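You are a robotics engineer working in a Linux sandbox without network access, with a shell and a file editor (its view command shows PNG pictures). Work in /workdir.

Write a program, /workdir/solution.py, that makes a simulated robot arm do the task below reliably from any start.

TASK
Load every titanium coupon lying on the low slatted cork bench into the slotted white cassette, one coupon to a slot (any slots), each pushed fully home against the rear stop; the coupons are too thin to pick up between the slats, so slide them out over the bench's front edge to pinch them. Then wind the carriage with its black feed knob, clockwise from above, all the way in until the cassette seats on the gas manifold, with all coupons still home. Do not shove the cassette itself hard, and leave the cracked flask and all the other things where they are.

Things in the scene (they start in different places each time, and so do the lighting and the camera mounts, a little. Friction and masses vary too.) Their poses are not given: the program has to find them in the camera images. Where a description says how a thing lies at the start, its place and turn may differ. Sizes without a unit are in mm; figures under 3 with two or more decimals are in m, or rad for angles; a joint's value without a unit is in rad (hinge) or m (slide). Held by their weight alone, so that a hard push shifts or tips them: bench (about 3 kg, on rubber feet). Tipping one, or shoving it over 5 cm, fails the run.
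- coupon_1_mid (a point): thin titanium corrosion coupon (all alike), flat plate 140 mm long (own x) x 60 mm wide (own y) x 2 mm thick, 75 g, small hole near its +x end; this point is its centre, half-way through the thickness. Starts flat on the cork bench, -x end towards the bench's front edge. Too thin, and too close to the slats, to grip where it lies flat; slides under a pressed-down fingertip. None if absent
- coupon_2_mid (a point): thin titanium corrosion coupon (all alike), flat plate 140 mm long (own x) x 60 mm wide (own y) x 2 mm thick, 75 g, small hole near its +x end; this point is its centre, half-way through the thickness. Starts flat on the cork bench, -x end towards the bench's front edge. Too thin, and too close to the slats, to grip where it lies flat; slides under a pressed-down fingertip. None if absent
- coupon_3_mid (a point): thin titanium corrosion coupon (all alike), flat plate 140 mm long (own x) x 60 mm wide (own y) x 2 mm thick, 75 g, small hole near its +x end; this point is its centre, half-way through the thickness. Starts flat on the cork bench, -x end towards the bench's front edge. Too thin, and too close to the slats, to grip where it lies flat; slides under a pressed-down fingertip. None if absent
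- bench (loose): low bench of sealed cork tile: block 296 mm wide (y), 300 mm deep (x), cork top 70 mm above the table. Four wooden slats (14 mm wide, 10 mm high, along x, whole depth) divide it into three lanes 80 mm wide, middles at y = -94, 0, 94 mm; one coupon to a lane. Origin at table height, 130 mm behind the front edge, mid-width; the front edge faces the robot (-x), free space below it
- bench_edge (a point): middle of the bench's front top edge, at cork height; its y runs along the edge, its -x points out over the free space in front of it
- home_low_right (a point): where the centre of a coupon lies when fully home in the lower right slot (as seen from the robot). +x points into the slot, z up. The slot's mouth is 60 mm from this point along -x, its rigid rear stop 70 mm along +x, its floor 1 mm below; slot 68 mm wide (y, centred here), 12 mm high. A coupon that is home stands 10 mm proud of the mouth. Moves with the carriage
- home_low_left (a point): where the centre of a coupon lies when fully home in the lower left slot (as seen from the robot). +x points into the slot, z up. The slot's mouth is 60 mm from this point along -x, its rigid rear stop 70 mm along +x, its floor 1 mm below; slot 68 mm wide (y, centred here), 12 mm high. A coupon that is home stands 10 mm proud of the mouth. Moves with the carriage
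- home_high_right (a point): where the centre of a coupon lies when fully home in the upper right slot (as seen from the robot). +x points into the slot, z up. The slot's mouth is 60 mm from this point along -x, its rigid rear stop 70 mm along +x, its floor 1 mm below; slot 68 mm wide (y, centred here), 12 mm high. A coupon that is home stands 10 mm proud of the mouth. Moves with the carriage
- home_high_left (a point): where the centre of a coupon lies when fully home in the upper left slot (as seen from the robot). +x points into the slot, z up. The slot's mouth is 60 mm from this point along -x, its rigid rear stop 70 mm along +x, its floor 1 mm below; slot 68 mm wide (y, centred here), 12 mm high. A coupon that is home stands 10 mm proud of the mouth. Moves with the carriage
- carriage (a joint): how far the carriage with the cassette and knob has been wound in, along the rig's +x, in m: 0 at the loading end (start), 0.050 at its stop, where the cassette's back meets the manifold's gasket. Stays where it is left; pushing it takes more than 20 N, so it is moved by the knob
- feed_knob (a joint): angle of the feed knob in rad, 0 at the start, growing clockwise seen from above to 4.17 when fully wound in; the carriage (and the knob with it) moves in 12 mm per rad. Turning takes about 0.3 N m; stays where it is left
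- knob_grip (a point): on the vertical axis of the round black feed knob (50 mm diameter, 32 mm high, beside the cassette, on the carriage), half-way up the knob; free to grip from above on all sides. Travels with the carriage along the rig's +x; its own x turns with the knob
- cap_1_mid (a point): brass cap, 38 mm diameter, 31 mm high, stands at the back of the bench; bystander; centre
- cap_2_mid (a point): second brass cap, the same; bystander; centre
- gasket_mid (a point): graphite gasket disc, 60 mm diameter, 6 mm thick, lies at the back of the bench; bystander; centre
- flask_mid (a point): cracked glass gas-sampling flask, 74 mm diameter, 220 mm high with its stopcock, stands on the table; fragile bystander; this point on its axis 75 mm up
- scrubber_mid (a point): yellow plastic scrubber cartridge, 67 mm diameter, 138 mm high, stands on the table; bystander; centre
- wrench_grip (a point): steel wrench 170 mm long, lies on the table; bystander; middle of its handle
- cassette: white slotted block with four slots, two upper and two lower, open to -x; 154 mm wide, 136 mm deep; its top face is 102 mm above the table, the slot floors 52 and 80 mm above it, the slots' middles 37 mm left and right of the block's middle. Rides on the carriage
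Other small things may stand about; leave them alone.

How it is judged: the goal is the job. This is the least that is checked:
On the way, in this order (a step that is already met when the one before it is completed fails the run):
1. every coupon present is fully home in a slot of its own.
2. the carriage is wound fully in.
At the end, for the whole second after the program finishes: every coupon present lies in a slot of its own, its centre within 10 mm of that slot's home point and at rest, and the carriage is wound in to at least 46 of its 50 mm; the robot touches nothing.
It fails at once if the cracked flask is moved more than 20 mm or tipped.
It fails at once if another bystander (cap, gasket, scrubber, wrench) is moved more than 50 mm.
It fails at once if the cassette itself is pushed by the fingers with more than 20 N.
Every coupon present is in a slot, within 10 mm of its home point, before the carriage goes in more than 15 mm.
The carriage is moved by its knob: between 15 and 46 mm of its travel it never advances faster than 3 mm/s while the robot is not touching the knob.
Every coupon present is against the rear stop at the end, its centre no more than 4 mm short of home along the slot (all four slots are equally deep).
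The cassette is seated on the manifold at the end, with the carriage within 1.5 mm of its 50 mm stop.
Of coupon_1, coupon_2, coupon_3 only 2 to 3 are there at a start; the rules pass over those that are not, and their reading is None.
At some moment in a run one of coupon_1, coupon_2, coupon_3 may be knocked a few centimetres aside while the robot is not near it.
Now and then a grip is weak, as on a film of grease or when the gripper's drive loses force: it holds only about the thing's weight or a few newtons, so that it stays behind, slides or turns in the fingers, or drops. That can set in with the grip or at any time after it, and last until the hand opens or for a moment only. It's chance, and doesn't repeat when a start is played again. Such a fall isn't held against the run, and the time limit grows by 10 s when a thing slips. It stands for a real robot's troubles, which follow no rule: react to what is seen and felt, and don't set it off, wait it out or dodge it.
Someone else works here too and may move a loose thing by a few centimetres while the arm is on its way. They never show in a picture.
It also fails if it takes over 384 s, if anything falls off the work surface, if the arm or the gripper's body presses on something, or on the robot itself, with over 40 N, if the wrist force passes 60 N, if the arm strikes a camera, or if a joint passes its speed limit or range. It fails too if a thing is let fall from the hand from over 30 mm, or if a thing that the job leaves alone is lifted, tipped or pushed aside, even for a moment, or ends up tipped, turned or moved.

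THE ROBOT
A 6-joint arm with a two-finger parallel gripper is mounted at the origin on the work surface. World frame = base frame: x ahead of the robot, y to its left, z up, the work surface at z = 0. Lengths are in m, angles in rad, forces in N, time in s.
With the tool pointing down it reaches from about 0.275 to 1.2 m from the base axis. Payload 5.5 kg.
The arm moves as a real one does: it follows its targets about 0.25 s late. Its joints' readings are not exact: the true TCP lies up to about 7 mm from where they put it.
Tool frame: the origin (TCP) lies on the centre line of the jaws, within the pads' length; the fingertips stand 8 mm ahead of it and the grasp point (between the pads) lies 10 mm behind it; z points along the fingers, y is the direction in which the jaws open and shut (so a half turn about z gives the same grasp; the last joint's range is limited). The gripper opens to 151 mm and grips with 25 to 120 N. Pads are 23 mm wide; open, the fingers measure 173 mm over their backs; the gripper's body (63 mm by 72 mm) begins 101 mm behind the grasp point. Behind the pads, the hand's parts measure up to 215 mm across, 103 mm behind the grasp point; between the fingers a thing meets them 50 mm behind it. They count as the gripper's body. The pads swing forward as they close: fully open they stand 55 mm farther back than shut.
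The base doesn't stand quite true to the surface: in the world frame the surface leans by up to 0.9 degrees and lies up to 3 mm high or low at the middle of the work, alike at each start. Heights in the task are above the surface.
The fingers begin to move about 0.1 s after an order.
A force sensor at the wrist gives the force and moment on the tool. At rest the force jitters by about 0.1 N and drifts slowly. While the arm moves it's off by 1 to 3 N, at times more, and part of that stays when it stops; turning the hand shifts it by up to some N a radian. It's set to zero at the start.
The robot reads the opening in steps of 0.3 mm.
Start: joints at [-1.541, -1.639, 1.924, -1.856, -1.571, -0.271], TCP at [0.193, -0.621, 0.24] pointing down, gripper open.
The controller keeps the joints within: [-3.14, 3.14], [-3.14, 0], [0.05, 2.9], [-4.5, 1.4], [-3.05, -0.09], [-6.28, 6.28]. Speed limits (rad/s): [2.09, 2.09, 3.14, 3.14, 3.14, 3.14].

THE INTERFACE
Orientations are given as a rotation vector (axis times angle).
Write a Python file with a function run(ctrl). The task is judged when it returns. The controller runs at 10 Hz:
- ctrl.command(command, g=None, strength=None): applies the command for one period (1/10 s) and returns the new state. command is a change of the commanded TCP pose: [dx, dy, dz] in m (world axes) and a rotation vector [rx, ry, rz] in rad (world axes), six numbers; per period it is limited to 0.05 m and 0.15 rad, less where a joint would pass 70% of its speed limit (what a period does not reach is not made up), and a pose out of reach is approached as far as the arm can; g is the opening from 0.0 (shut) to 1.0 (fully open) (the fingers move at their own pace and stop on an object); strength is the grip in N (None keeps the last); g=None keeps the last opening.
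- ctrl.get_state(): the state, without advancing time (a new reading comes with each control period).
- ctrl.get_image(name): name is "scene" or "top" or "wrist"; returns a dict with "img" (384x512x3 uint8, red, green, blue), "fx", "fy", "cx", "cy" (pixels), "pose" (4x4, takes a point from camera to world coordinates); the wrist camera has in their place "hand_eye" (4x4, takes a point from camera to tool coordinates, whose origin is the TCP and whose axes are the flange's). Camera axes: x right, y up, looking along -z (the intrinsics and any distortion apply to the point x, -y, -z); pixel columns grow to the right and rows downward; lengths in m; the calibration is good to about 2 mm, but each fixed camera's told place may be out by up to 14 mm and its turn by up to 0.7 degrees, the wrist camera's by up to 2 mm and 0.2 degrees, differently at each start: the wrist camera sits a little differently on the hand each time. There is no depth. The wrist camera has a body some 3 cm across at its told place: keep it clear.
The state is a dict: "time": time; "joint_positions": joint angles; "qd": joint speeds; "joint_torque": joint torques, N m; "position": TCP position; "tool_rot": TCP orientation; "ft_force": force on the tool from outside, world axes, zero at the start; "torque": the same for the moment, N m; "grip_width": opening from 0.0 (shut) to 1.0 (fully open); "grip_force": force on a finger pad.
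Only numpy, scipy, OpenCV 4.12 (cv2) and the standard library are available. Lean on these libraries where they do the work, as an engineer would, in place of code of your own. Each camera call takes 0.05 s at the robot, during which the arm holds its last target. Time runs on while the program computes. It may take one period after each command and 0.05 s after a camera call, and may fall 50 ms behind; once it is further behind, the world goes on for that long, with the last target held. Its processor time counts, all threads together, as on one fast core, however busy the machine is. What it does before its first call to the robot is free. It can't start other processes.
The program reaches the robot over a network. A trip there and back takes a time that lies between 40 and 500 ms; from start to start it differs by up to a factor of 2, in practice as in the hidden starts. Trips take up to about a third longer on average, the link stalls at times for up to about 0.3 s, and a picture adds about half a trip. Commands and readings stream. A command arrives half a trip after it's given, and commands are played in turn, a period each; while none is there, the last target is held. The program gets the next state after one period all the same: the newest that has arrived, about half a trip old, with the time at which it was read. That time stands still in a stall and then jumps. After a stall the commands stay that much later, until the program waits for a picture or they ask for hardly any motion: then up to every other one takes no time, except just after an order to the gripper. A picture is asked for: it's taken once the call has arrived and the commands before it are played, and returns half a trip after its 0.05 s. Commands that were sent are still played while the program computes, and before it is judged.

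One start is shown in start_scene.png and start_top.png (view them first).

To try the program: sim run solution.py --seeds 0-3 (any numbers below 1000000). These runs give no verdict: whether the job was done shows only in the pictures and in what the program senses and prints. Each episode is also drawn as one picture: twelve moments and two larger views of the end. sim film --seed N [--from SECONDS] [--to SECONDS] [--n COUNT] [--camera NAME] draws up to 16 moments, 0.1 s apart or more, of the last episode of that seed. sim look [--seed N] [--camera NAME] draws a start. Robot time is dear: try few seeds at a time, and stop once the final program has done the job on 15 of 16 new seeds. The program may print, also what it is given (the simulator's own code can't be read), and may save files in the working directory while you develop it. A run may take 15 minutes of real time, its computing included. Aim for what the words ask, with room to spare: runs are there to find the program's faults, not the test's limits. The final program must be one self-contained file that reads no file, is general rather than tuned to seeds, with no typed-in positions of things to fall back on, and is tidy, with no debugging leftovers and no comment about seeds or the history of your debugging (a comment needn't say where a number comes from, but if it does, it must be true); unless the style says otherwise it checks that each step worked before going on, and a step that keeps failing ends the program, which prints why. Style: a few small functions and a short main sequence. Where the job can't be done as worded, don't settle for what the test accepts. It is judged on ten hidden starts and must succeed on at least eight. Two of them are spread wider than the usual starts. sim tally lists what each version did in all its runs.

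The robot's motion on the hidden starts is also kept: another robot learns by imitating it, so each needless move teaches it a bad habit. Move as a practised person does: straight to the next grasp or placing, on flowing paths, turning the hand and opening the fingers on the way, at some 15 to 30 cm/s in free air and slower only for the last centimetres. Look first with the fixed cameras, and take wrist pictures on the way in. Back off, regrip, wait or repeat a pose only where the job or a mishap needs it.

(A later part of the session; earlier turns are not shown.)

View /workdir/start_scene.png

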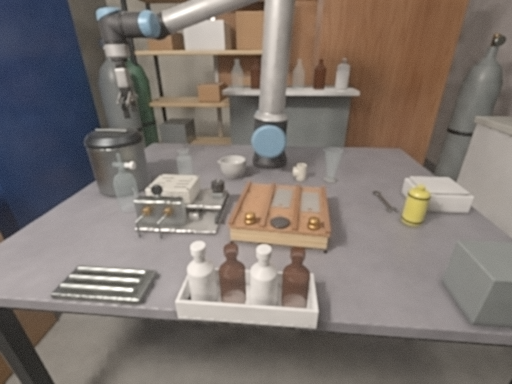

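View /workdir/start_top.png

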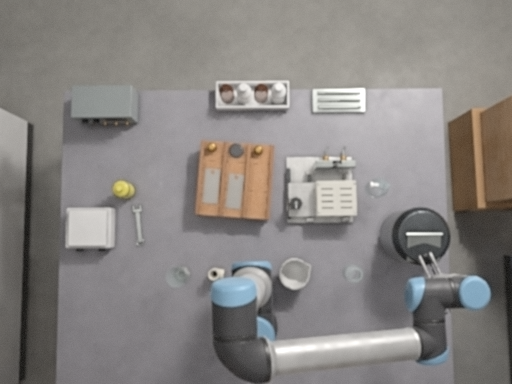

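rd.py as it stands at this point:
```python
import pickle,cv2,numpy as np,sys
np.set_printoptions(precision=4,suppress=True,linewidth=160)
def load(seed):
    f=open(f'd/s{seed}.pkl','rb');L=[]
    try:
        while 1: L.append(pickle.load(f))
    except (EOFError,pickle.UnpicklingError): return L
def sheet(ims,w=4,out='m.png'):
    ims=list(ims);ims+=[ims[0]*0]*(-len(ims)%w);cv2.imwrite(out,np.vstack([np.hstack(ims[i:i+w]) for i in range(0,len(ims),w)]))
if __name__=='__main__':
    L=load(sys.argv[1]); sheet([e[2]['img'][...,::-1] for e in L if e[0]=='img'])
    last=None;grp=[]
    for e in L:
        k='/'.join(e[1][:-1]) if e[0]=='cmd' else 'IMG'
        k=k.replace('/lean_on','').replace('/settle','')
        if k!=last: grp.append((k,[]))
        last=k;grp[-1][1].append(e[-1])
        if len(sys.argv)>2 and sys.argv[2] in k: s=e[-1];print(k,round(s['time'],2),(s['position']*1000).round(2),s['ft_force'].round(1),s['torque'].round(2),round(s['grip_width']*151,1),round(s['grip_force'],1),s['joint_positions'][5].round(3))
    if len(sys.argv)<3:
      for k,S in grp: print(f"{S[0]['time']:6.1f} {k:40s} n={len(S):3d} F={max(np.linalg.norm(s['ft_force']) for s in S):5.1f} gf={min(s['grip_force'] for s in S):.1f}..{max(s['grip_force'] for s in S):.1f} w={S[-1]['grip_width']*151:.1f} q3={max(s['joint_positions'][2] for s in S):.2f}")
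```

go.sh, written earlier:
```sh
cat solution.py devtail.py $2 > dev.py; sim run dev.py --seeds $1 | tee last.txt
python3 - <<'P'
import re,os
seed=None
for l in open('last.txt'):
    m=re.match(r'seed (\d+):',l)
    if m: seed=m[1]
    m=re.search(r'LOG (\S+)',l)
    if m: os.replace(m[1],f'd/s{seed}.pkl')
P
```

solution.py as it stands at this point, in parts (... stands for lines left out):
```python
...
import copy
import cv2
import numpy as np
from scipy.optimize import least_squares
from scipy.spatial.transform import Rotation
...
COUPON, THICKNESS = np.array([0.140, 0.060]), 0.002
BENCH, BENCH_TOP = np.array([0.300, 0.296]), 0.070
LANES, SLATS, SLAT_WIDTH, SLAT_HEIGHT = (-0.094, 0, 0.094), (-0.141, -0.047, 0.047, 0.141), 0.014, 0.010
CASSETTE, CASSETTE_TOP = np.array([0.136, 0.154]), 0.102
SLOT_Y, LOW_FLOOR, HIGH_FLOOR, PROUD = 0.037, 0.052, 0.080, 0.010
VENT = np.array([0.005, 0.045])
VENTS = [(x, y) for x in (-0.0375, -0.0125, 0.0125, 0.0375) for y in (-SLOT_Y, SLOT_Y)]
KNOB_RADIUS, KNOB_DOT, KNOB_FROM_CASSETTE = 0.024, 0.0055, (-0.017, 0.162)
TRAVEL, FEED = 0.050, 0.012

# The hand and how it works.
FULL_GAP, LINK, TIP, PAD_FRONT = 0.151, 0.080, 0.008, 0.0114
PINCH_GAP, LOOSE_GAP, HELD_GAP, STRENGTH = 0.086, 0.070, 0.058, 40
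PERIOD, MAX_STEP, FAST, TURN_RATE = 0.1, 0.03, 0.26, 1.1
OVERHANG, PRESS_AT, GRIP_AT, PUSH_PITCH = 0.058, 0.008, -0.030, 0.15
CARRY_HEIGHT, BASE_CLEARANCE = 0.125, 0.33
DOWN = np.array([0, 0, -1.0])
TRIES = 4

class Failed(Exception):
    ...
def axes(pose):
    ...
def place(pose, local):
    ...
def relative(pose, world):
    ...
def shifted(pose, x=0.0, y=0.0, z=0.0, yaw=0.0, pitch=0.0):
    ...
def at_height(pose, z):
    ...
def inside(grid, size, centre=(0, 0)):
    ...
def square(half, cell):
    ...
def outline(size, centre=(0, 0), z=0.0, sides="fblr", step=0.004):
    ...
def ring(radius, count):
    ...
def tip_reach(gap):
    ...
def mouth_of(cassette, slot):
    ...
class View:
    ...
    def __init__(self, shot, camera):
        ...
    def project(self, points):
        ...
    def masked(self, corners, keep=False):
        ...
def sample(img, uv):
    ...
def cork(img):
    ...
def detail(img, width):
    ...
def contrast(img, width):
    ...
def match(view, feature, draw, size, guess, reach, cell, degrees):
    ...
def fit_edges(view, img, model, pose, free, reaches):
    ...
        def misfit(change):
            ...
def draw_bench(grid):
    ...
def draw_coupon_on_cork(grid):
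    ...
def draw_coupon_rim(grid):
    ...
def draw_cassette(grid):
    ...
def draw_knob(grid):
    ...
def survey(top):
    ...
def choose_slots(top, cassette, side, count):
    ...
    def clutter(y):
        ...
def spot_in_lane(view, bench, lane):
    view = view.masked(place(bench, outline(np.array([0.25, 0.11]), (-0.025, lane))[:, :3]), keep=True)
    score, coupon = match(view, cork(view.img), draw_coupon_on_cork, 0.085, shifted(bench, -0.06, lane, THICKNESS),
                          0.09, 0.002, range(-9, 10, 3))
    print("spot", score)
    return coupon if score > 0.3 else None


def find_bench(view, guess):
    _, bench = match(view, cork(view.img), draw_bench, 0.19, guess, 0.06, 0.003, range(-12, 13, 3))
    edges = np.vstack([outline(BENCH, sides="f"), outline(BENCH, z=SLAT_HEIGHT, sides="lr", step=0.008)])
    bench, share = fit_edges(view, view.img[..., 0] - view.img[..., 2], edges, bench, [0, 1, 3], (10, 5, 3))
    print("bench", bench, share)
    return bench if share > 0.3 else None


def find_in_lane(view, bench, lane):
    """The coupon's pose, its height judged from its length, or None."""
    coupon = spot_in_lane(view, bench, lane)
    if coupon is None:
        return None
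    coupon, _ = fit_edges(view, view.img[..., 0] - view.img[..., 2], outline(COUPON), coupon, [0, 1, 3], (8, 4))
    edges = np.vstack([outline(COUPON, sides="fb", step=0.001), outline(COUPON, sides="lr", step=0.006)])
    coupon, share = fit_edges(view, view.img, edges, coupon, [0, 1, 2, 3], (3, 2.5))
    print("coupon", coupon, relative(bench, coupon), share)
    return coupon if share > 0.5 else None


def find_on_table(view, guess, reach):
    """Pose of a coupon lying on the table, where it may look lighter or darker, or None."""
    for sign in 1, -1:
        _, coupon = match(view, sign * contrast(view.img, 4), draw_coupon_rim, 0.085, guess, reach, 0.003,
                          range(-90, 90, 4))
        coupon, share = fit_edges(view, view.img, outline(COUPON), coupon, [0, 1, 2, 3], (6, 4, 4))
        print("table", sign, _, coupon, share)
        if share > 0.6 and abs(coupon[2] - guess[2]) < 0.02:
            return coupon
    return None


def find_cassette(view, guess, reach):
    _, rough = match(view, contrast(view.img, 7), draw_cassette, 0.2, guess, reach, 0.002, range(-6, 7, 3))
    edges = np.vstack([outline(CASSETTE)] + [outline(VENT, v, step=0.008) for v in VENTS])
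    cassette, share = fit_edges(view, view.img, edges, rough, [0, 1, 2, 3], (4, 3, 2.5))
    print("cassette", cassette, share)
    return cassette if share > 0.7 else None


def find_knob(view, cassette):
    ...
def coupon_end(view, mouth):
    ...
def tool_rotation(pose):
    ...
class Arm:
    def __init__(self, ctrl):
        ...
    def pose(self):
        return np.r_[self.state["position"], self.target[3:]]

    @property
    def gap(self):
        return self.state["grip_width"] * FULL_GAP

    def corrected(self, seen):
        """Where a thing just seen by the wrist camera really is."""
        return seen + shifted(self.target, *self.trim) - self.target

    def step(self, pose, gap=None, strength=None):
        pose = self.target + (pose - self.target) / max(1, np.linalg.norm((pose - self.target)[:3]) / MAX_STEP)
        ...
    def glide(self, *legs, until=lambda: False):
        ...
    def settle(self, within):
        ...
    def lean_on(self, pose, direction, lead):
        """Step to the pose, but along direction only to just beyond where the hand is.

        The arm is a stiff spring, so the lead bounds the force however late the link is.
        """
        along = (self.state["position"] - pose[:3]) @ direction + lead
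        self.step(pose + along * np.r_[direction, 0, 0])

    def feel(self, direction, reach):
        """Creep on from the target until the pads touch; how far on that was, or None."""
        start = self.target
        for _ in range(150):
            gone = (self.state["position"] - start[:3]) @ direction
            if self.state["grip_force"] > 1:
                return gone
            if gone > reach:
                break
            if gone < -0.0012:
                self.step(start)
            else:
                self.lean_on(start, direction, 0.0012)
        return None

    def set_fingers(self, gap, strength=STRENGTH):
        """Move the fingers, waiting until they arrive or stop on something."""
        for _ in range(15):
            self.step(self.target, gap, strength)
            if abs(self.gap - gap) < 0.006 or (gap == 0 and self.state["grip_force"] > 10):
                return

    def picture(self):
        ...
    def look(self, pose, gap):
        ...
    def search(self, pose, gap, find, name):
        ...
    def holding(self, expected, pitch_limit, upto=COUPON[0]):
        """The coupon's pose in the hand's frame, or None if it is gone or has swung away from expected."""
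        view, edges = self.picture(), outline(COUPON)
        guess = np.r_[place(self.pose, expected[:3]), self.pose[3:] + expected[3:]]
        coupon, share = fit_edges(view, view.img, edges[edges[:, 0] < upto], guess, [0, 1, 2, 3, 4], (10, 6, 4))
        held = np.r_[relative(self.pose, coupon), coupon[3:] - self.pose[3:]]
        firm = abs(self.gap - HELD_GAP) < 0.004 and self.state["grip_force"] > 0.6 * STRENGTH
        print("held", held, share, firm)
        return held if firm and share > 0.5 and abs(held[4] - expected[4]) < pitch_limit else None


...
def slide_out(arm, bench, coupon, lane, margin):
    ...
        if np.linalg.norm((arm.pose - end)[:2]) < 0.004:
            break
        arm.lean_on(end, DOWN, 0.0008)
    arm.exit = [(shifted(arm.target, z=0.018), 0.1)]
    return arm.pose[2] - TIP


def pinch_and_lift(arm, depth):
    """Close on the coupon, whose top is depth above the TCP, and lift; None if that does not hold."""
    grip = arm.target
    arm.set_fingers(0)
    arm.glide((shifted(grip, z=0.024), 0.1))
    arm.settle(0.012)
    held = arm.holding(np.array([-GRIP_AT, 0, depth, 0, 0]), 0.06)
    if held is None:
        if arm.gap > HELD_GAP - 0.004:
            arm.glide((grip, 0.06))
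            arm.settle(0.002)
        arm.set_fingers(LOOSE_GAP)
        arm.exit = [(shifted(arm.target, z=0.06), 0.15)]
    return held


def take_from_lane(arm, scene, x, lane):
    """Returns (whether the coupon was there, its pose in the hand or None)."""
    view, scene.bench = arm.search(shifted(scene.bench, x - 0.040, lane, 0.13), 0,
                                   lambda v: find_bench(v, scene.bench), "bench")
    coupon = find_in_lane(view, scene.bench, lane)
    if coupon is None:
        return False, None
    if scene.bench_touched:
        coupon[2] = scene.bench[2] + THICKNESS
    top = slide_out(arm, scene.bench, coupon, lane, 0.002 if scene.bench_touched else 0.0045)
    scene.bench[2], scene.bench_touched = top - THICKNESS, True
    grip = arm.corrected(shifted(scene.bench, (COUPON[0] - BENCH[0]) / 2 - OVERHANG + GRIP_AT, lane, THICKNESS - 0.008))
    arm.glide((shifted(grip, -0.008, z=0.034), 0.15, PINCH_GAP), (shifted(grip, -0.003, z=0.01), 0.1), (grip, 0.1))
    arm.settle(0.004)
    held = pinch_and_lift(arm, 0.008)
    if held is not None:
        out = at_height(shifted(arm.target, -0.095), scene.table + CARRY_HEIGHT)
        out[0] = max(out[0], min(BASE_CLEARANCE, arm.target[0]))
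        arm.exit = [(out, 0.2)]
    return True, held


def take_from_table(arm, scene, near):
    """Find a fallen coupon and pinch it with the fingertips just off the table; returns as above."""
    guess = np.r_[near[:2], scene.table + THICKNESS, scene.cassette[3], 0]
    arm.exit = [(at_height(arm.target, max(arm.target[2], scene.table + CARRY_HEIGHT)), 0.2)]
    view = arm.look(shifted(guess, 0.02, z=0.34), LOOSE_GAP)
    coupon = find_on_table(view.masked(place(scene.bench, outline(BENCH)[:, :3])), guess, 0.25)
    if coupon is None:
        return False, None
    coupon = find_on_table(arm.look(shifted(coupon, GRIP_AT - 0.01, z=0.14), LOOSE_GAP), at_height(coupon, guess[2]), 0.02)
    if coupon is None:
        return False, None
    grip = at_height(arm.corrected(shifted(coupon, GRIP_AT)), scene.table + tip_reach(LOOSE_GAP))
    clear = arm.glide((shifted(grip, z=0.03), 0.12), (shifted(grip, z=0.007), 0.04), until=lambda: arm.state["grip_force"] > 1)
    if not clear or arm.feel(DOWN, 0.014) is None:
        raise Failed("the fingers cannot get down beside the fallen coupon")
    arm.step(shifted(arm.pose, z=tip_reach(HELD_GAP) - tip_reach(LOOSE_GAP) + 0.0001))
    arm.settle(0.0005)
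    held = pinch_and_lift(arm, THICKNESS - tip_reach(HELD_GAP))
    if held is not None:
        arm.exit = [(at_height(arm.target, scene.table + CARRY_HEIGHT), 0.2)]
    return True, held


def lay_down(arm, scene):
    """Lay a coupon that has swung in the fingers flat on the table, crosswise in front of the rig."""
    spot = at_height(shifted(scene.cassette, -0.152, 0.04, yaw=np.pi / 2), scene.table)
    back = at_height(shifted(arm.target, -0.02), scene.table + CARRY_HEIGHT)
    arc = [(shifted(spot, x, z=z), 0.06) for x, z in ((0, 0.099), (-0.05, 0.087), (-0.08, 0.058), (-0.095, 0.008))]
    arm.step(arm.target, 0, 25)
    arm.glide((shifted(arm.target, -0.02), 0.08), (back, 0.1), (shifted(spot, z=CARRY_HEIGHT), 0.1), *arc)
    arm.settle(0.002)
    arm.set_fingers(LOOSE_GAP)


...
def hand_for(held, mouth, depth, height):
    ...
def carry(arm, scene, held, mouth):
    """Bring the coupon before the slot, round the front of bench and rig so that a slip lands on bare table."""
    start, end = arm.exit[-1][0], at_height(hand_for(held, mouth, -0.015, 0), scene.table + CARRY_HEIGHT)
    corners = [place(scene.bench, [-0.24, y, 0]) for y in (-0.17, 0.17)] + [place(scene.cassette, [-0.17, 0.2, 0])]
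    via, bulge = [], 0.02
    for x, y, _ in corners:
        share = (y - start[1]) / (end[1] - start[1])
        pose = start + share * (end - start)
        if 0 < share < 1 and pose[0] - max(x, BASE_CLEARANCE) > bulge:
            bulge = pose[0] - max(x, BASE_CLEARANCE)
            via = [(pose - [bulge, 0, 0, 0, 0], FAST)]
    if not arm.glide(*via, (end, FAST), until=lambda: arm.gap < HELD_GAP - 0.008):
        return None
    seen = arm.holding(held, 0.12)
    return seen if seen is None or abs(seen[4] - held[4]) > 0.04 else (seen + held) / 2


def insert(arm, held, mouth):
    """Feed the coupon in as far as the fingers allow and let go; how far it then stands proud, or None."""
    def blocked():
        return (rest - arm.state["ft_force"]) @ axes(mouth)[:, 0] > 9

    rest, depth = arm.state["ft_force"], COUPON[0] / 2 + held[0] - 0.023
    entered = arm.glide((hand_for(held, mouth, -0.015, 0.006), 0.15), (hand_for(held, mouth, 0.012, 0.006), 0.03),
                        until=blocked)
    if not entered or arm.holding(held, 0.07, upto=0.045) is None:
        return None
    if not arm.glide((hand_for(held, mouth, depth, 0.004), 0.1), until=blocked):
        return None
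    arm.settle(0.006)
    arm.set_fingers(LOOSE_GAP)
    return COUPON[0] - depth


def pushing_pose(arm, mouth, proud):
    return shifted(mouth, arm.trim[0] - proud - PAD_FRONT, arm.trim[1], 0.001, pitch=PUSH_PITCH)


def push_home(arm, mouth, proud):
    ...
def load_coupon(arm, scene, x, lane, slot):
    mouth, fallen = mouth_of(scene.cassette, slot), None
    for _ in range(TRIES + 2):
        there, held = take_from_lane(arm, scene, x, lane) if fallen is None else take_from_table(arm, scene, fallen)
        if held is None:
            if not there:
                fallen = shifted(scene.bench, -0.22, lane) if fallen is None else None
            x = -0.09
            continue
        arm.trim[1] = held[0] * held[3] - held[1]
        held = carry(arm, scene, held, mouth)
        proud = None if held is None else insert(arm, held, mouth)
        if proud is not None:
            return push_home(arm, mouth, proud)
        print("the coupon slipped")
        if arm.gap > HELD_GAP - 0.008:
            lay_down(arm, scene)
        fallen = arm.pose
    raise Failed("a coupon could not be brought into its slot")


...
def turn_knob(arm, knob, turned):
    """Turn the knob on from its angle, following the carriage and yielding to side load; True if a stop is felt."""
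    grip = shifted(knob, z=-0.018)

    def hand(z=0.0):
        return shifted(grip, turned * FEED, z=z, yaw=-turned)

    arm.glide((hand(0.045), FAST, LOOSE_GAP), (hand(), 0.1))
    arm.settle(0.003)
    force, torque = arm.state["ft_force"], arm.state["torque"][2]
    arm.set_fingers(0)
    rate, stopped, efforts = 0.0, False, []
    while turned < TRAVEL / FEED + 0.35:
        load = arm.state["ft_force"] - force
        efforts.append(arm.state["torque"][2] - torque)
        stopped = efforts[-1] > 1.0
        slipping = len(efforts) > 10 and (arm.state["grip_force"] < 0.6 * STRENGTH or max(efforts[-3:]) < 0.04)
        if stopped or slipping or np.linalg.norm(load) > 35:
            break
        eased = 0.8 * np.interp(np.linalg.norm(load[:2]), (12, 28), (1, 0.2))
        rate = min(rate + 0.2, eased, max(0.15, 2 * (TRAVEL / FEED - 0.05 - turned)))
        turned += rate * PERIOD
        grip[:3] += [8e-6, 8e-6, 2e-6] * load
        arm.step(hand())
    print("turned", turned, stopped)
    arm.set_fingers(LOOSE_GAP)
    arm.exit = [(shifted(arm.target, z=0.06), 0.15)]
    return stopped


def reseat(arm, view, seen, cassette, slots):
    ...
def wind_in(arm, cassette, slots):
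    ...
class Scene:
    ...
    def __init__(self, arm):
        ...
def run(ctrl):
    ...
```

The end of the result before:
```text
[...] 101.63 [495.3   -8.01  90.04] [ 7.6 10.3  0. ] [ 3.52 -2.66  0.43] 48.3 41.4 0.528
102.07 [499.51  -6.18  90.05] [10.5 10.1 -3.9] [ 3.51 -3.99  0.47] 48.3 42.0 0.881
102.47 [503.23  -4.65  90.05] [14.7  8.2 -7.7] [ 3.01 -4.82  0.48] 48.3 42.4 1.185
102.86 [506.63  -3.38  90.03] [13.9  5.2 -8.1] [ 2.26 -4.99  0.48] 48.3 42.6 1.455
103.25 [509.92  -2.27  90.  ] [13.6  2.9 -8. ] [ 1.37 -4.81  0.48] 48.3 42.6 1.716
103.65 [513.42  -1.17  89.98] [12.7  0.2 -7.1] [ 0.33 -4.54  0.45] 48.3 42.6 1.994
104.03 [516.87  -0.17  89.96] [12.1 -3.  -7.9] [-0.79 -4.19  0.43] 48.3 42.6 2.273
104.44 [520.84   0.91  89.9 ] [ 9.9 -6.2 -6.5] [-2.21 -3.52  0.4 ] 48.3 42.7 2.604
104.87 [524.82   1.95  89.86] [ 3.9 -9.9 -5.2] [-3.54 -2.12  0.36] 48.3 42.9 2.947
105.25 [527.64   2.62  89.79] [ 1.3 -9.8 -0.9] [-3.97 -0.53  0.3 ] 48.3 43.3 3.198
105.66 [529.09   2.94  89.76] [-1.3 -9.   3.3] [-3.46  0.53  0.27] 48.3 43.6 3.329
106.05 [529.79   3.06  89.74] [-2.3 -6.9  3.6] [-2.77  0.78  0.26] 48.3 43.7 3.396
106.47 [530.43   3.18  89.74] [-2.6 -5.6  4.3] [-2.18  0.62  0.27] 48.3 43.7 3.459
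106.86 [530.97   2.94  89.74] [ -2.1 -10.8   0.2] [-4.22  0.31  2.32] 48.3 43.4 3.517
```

```bash
cd /workdir; python3 - <<'E'
s=open('solution.py').read()
def rep(a,b):
    global s
    assert a in s,a
    s=s.replace(a,b)
rep("PINCH_GAP, LOOSE_GAP, HELD_GAP, STRENGTH = 0.086, 0.070, 0.058, 40","PINCH_GAP, LOOSE_GAP, HELD_GAP = 0.086, 0.070, 0.058\nFIRM, LIGHT, WEAK = 40, 25, 20")
rep("strength=STRENGTH","strength=FIRM")
rep("def feel(self, direction, reach):","def feel(self, direction, reach, lead=0.0012):")
rep("if gone < -0.0012:","if gone < -lead:")
rep("self.lean_on(start, direction, 0.0012)","self.lean_on(start, direction, lead)")
rep("arm.feel(DOWN, 0.014)","arm.feel(DOWN, 0.014, lead=0.0007)")
rep("""        firm = abs(self.gap - HELD_GAP) < 0.004 and self.state["grip_force"] > 0.6 * STRENGTH
        print("held", held, share, firm)
        return held if firm and share""","""        print("held", held, share, self.state["grip_force"])
        return held if self.has_coupon and share""")
rep("""    def corrected(""","""    @property
    def has_coupon(self):
        return abs(self.gap - HELD_GAP) < 0.006

    def corrected(""")
rep("def pinch_and_lift(arm, depth):","def pinch_and_lift(arm, depth, strength):")
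rep("""    arm.set_fingers(0)
    arm.glide((shifted(grip, z=0.024)""","""    arm.set_fingers(0, strength)
    arm.glide((shifted(grip, z=0.024)""")
rep("""    if held is None:
        if arm.gap > HELD_GAP - 0.004:
            arm.glide((grip, 0.06))
            arm.settle(0.002)
        arm.set_fingers(LOOSE_GAP)
        arm.exit = [(shifted(arm.target, z=0.06), 0.15)]
    return held
""","""    if held is not None and arm.state["grip_force"] > WEAK:
        return held
    print("the pinch did not hold")
    if arm.has_coupon:
        arm.glide((shifted(grip, z=0.003), 0.06))
        arm.settle(0.002)
    arm.set_fingers(LOOSE_GAP)
    arm.exit = [(shifted(arm.target, z=0.06), 0.15)]
    return None
""")
rep("pinch_and_lift(arm, 0.008)","pinch_and_lift(arm, 0.008, FIRM)")
rep("THICKNESS - tip_reach(HELD_GAP))","THICKNESS - tip_reach(HELD_GAP), LIGHT)")
rep("arm.exit = [(at_height(arm.target, scene.table + CARRY_HEIGHT), 0.2)]","arm.exit = [(at_height(arm.target, scene.table + CARRY_HEIGHT + 0.02), 0.2)]")
rep("arm.step(arm.target, 0, 25)","arm.step(arm.target, 0, LIGHT)")
rep("until=lambda: arm.gap < HELD_GAP - 0.008","until=lambda: arm.gap < HELD_GAP - 0.006")
rep("if arm.gap > HELD_GAP - 0.008:","if arm.has_coupon:")
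rep("0.6 * STRENGTH","WEAK")
rep("COUPON[0] / 2 + held[0] - 0.023","COUPON[0] / 2 + held[0] - 0.0235 + arm.trim[0]")
rep("""[place(scene.bench, [-0.24, y, 0]) for y in (-0.17, 0.17)] + [place(scene.cassette, [-0.17, 0.2, 0])]""",
"""np.vstack([place(scene.bench, [[-0.24, -0.17, 0], [-0.24, 0.17, 0]]),
                         place(scene.cassette, [[-0.18, -0.11, 0], [-0.18, 0.2, 0]])])""")
rep("""    if scene.bench_touched:
        coupon[2] = scene.bench[2] + THICKNESS
""","""    if scene.bench_touched:
        coupon[2] = scene.bench[2] + THICKNESS
    else:
        scene.bench = fit_bench(view, at_height(scene.bench, coupon[2] - THICKNESS))[0]
""")
i=s.index("def find_bench");j=s.index("def find_in_lane")
s=s[:i]+'''def fit_bench(view, rough):
    edges = np.vstack([outline(BENCH, sides="f"), outline(BENCH, z=SLAT_HEIGHT, sides="lr", step=0.008)])
    return fit_edges(view, view.img[..., 0] - view.img[..., 2], edges, rough, [0, 1, 3], (10, 5, 3))


def find_bench(view, guess):
    _, rough = match(view, cork(view.img), draw_bench, 0.19, guess, 0.06, 0.003, range(-12, 13, 3))
    bench, share = fit_bench(view, rough)
    print("bench", bench, share)
    return bench if share > 0.3 else None


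'''+s[j:]
open('solution.py','w').write(s)
E
cat > inj2.py <<'E'
_oc=_C.command; _S={}
def _cmd(s,cmd,g=None,strength=None):
    import sys
    fr=sys._getframe(1);n=[]
    while fr: n.append(fr.f_code.co_name);fr=fr.f_back
    for f in ('carry','pinch_and_lift','turn_knob'):
        d=_S.setdefault(f,[0,0,False]); inn=f in n
        if inn and not d[2]: d[0]+=1;d[1]=0
        d[2]=inn;d[1]+=1
    c,p,t=_S['carry'],_S['pinch_and_lift'],_S['turn_knob']
    if p[0]==1 and p[2] and g==0: g=.0599/.151
    if c[0]==1 and c[1]==7: g=.05998/.151;print('INJECT hang')
    if c[0]==1 and c[1]==17: g=0
    if t[0]==1 and t[1]==45: g=.0505/.151;print('INJECT knob')
    return _oc(s,cmd,g,strength)
_C.command=_cmd
_ph=push_home;_n=[0]
def push_home(arm,mouth,proud):
    _n[0]+=1
    if _n[0] not in(1,3): return _ph(arm,mouth,proud)
    left={1:.035,3:.016}[_n[0]]
    arm.glide((pushing_pose(arm, mouth, proud + 0.015), 0.2));arm.settle(.012)
    arm.glide((pushing_pose(arm, mouth, proud + 0.003), 0.05, 0),(pushing_pose(arm, mouth, left), 0.05));arm.settle(.001)
    arm.exit = [(shifted(arm.target, -0.012), 0.1), (shifted(arm.target, -0.025, z=0.08), FAST)]
_rs=reseat;_m=[0]
def reseat(arm,view,seen,cassette,slots):
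    _m[0]+=1
    if _m[0]==1:
        print('pre',[coupon_end(view,mouth_of(seen,s)) for s in slots]); return _rs(arm,view,seen,cassette,slots[2:])
    _rs(arm,view,seen,cassette,slots)
E
bash go.sh 3 inj2.py; python3 rd.py 3 | awk -F'F=' '$2+0>12'
```

View /workdir/m.png

```text
seed 3: stopped at 34.62 s: the force at the wrist passed 60 N (34.62 s, 0.46 s of it while the program computed)
  peaks (forces smoothed over 0.04 s; joint_speed as a share of its limit): {'wrist_N': 60.6, 'joint_speed': 0.35}
  printed:
    LOG d/log_2267541.pkl
    spot 0.8673784732818604
    spot 0.8619512319564819
    spot 0.8439884781837463
    cassette [ 0.6328 -0.2913  0.1065 -0.0037  0.    ] 0.96484375
    bench [ 0.5392  0.2841  0.0745 -0.0009  0.    ] 0.8653846153846154
    spot 0.8819198608398438
    coupon [ 0.5153  0.1923  0.0811 -0.0726  0.    ] [-0.0238 -0.0918  0.0065] 0.9661016949152542
    touch -0.0018074105861606987
    held [ 0.0309  0.0001  0.0022 -0.0007 -0.1839] 0.984375 2.1933740749955177
    the pinch did not hold
    bench [ 0.5411  0.2836  0.0782 -0.0028  0.    ] 0.7303370786516854
    spot 0.524901807308197
    coupon [0.4057 0.1919 0.097  0.004  0.    ] [-0.1352 -0.0921  0.0188] 0.9222222222222223
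    touch 0.00024450828300386085
    held [ 0.0308  0.      0.0097 -0.0011  0.021 ] 1.0 42.42605835199356
    INJECT hang
    the coupon slipped
    table 1 0.28368937969207764 [ 0.6026 -0.3432  0.0128 -1.5759  0.    ] 0.9333333333333333
    table 1 0.22394514083862305 [ 0.6254 -0.3311  0.0083 -0.0163  0.    ] 0.6530612244897959
seed 3 drawn, picture: /workdir/pics/film_14_3.png
1 run
  11.4 take_from_lane/slide_out/step            n= 23 F= 12.5 gf=2.7..5.9 w=0.0 q3=2.41
  23.8 take_from_lane/slide_out/step            n=  4 F= 13.9 gf=3.7..6.6 w=0.0 q3=2.41
```

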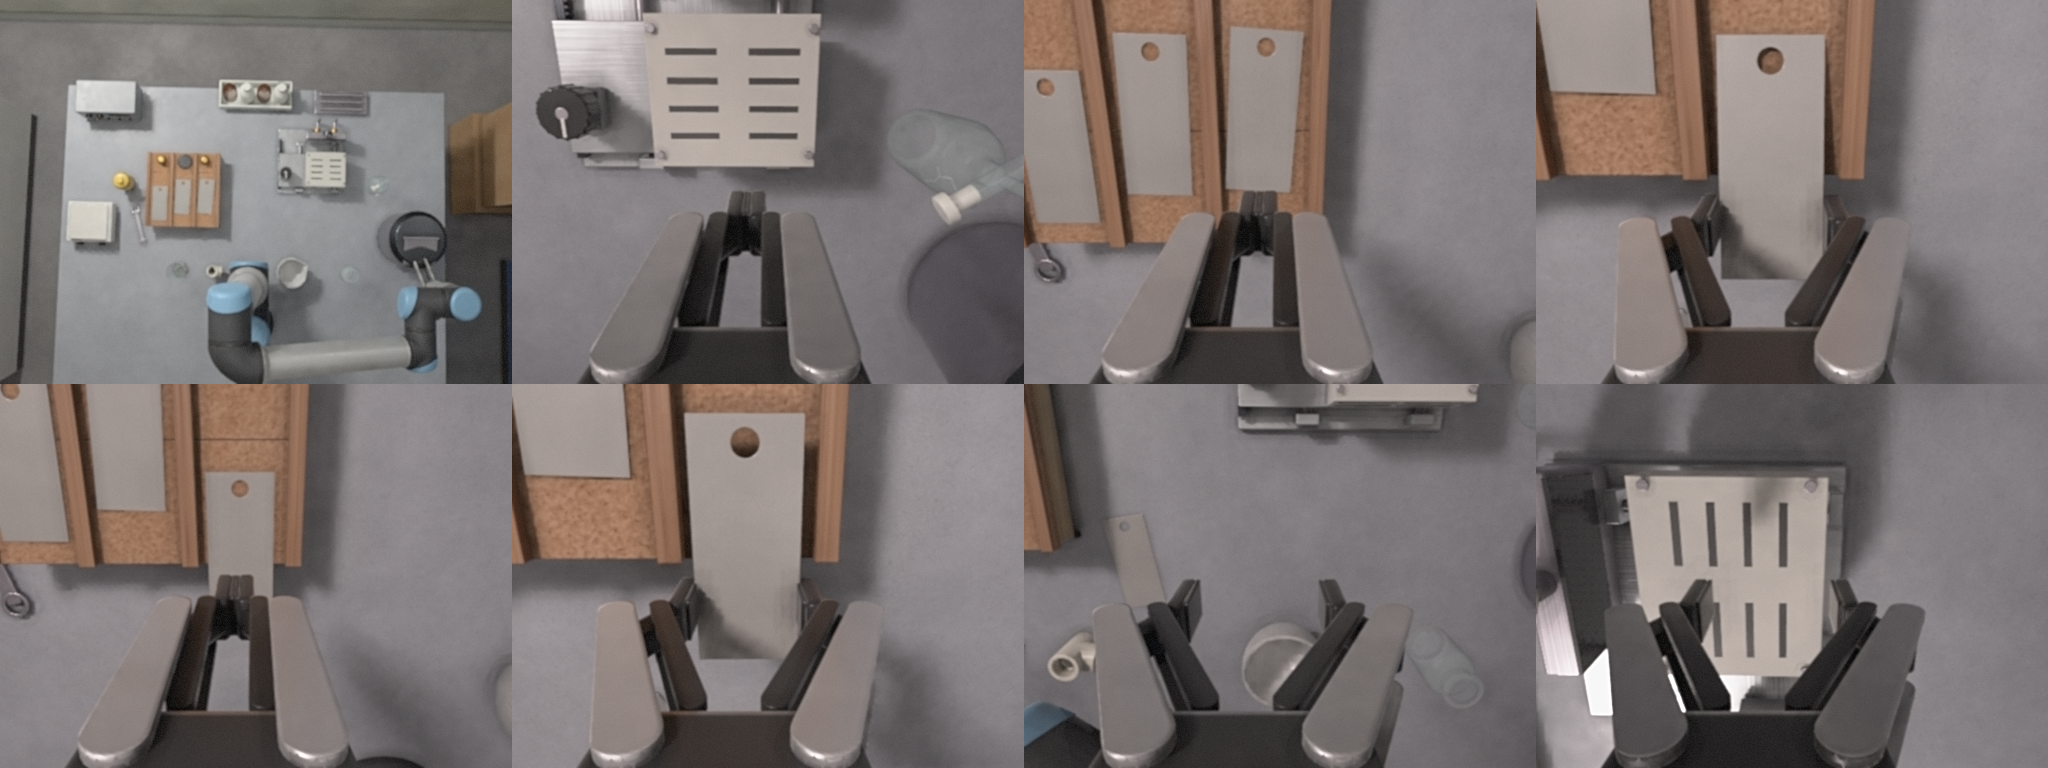

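```bash
cd /workdir; python3 - <<'E'
s=open('solution.py').read()
def rep(a,b):
    global s
    assert a in s,a
    s=s.replace(a,b)
def between(a,b,new):
    global s
    i=s.index(a);j=s.index(b,i);s=s[:i]+new+s[j:]
rep("TRAVEL, FEED = 0.050, 0.012","RIG, RIG_FROM_CASSETTE = np.array([0.28, 0.29]), (0.05, 0.055)\nTRAVEL, FEED = 0.050, 0.012")
between("def find_on_table","def find_cassette",'''def find_on_table(view, scene, near, reach):
    """Pose of a coupon lying on the table, where it may look lighter or darker, or None."""
    for pose, size, centre, top in (scene.bench, BENCH, (0, 0), BENCH_TOP), (scene.cassette, RIG, RIG_FROM_CASSETTE, CASSETTE_TOP):
        view = view.masked(place(pose, np.vstack([outline(size, centre, z)[:, :3] for z in (0, -top)])))
    guess, edges = np.r_[near[:2], scene.table + THICKNESS, near[3], 0], outline(COUPON)
    for sign in 1, -1:
        _, coupon = match(view, sign * contrast(view.img, 4), draw_coupon_rim, 0.085, guess, reach, 0.003,
                          range(-90, 90, 4))
        coupon, share = fit_edges(view, view.img, edges, coupon, [0, 1, 2, 3], (6, 4, 4))
        visible = sample(view.clear, view.project(place(coupon, edges[None, :, :3]))).mean()
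        print("table", sign, _, coupon, share, visible)
        if share > 0.75 and visible > 0.7 and abs(coupon[2] - guess[2]) < 0.015:
            return coupon
    return None


''')
between("def take_from_table","    grip = at_height(arm.corrected(shifted(coupon, GRIP_AT))",'''def seek_on_table(arm, scene, places):
    """Look for a fallen coupon from high above each place in turn, then closely; its pose or None."""
    for near in places:
        arm.exit = [(at_height(arm.target, max(arm.target[2], scene.table + CARRY_HEIGHT)), 0.2)]
        high = np.r_[max(near[0], BASE_CLEARANCE), near[1], scene.table + 0.34, scene.cassette[3], 0]
        coupon = find_on_table(arm.look(high, LOOSE_GAP), scene, high, 0.25)
        if coupon is not None:
            coupon = find_on_table(arm.look(shifted(coupon, GRIP_AT, z=0.14), LOOSE_GAP), scene, coupon, 0.02)
        if coupon is not None:
            return coupon
    return None


def take_from_table(arm, scene, places):
    """Pinch a fallen coupon with the fingertips on the table; returns as take_from_lane does."""
    coupon = seek_on_table(arm, scene, places)
    if coupon is None:
        return False, None
''')
between("    mouth, fallen = mouth_of","        arm.trim[1]",'''    mouth, on_bench = mouth_of(scene.cassette, slot), True
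    for _ in range(TRIES + 2):
        if on_bench:
            there, held = take_from_lane(arm, scene, x, lane)
        else:
            places = arm.pose, shifted(scene.bench, -0.25, lane), shifted(mouth, -0.12, 0.05)
            there, held = take_from_table(arm, scene, places)
        x = -0.09
        if held is None:
            on_bench = on_bench if there else not on_bench
            continue
''')
rep("        fallen = arm.pose\n","        on_bench = False\n")
open('solution.py','w').write(s)
E
sed -i 's/g=.05998\/.151/g=.05993\/.151/' inj2.py
bash go.sh 3 inj2.py; python3 rd.py 3 | awk -F'F=' '$2+0>12'
```

View /workdir/m.png

```text
seed 3: ran (148.41 s, 1.02 s of it while the program computed)
  peaks (forces smoothed over 0.04 s; joint_speed as a share of its limit): {'wrist_N': 19.77, 'joint_speed': 0.39}; upsets: ['coupon_3 knocked at 50.8 s']
  printed:
    LOG d/log_2268804.pkl
    spot 0.8673784732818604
    spot 0.8619512319564819
    spot 0.8439884781837463
    cassette [ 0.6328 -0.2913  0.1065 -0.0034  0.    ] 0.9609375
    bench [ 0.5391  0.2842  0.0745 -0.0008  0.    ] 0.8653846153846154
    spot 0.8805747032165527
    coupon [ 0.5153  0.1924  0.0809 -0.0722  0.    ] [-0.0236 -0.0918  0.0065] 0.9661016949152542
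    touch -0.0017562831065178197
    held [ 0.0308  0.0001  0.0022 -0.0003 -0.1816] 0.9692307692307692 2.1932417526841164
    the pinch did not hold
    bench [ 0.5412  0.2837  0.0782 -0.0011  0.    ] 0.7303370786516854
    spot 0.5145137310028076
    coupon [0.4057 0.1918 0.0971 0.0049 0.    ] [-0.1354 -0.092   0.019 ] 0.9444444444444444
    touch 0.00020646981244196172
    held [ 0.0307  0.      0.0097 -0.0008  0.0201] 1.0 42.42688491940498
    INJECT hang
    the coupon slipped
    table 1 0.26657772064208984 [ 0.4024 -0.0781  0.0025 -0.5587  0.    ] 0.9387755102040817 1.0
    table 1 0.19892668724060059 [ 0.4039 -0.0785  0.0058 -0.5638  0.    ] 0.9285714285714286 1.0
    held [ 0.0312 -0.     -0.001  -0.0028  0.0064] 0.9571428571428572 26.65492346844985
    held [ 0.0316  0.0001 -0.0006 -0.0027 -0.0164] 0.9420289855072463 26.668569033499807
    held [ 0.031   0.     -0.0003 -0.0028  0.0005] 0.9318181818181818 26.67075259349076
    bench [ 0.5406  0.2854  0.0782 -0.0014  0.    ] 0.9102564102564102
    spot 0.8695546388626099
    coupon [ 0.5118  0.2869  0.0814 -0.032   0.    ] [-0.0288  0.0015  0.0032] 0.9487179487179487
    touch -0.0002971249705489287
    held [ 0.0292  0.003   0.0222  0.0052 -0.0381] 0.9464285714285714 0.0
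    the pinch did not hold
    bench [ 0.5414  0.2849  0.0788 -0.0011  0.    ] 0.8035714285714286
    spot 0.5231066942214966
    coupon [0.4058 0.2868 0.1037 0.0014 0.    ] [-0.1355  0.0018  0.0248] 0.9555555555555556
    touch 0.00018438032894012302
    held [ 0.0297 -0.0001  0.0099 -0.0037  0.0252] 1.0 42.371551394462585
    held [ 0.0298  0.      0.009  -0.0027  0.0028] 0.9846153846153847 42.38172098994255
    held [ 0.0283 -0.      0.0088 -0.0014  0.038 ] 1.0 42.380875647068024
    push 0.0030585706390279742 0.0035
    bench [ 0.5409  0.2855  0.0789 -0.0032  0.    ] 0.8888888888888888
    spot 0.8609171509742737
    coupon [ 0.4829  0.3788  0.081  -0.0092  0.    ] [-0.0583  0.093   0.0022] 1.0
    touch 5.1221604525863995e-05
    held [ 0.032  -0.0001  0.009  -0.0025  0.0149] 0.9846153846153847 42.4292828142643
    held [ 0.0322 -0.      0.0082 -0.0024 -0.004 ] 0.9384615384615385 42.43670716881752
    held [ 0.0303  0.      0.0077 -0.0029  0.0335] 0.9487179487179487 42.43859902024269
    cassette [ 0.632  -0.2917  0.1058 -0.0074  0.    ] 0.9583333333333334
    knob [-0.0177  0.1603  0.    ] 0.640625
    pre [(np.float32(2112.9836), np.float64(0.035500000000000004)), (np.float32(187.27908), np.float64(0.0325)), (np.float32(272.79352), np.float64(0.016))]
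    proud (np.float64(-0.037), 0.08) 272.79352 0.016
    push 0.0019788017156148513 0.0022
    INJECT knob
    turned 1.4000000000000008 False
    cassette [ 0.6453 -0.2918  0.1066 -0.0073  0.    ] 0.943127962085308
    travel 0.012845601865114542
    turned 4.325228527750853 True
    cassette [ 0.6834 -0.2939  0.1055 -0.0065  0.    ] 0.9776785714285714
    travel 0.05125464636561816
    proud (np.float64(-0.037), 0.08) 519.4733 0.062
    push 0.0021153760010036347 0.0022
    proud (np.float64(0.037), 0.08) 1823.5988 0.067
    push 0.0025721362666882262 0.0022
    proud (0.037, 0.052) 1823.5988 0.067
    push 0.002059724157334081 0.0022
    done: 3 coupons home, carriage wound in
seed 3 drawn, picture: /workdir/pics/film_15_3.png
1 run
  11.4 take_from_lane/slide_out/step            n= 23 F= 14.6 gf=3.0..6.9 w=0.0 q3=2.41
  23.8 take_from_lane/slide_out/step            n=  4 F= 14.2 gf=3.6..6.6 w=0.0 q3=2.41
  39.4 take_from_table/step                     n=  7 F= 19.8 gf=0.0..8.7 w=70.1 q3=2.62
  56.1 take_from_lane/slide_out/step            n= 23 F= 14.2 gf=3.0..6.6 w=0.0 q3=2.35
  66.8 take_from_lane/slide_out/step            n=  4 F= 14.7 gf=3.7..6.8 w=0.0 q3=2.34
  88.3 take_from_lane/slide_out/step            n= 20 F= 13.6 gf=2.9..6.6 w=0.0 q3=2.25
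 112.0 wind_in/turn_knob/set_fingers/step       n=  5 F= 17.0 gf=0.0..39.8 w=48.3 q3=2.14
 112.3 wind_in/turn_knob/step                   n= 19 F= 17.0 gf=2.5..41.2 w=50.6 q3=2.14
 114.3 wind_in/turn_knob/set_fingers/step       n=  5 F= 13.0 gf=0.0..4.9 w=69.8 q3=2.12
 119.2 wind_in/turn_knob/step                   n= 61 F= 14.3 gf=40.5..43.4 w=48.3 q3=2.12
 125.3 wind_in/turn_knob/set_fingers/step       n=  6 F= 13.9 gf=0.0..43.2 w=69.8 q3=2.05
```

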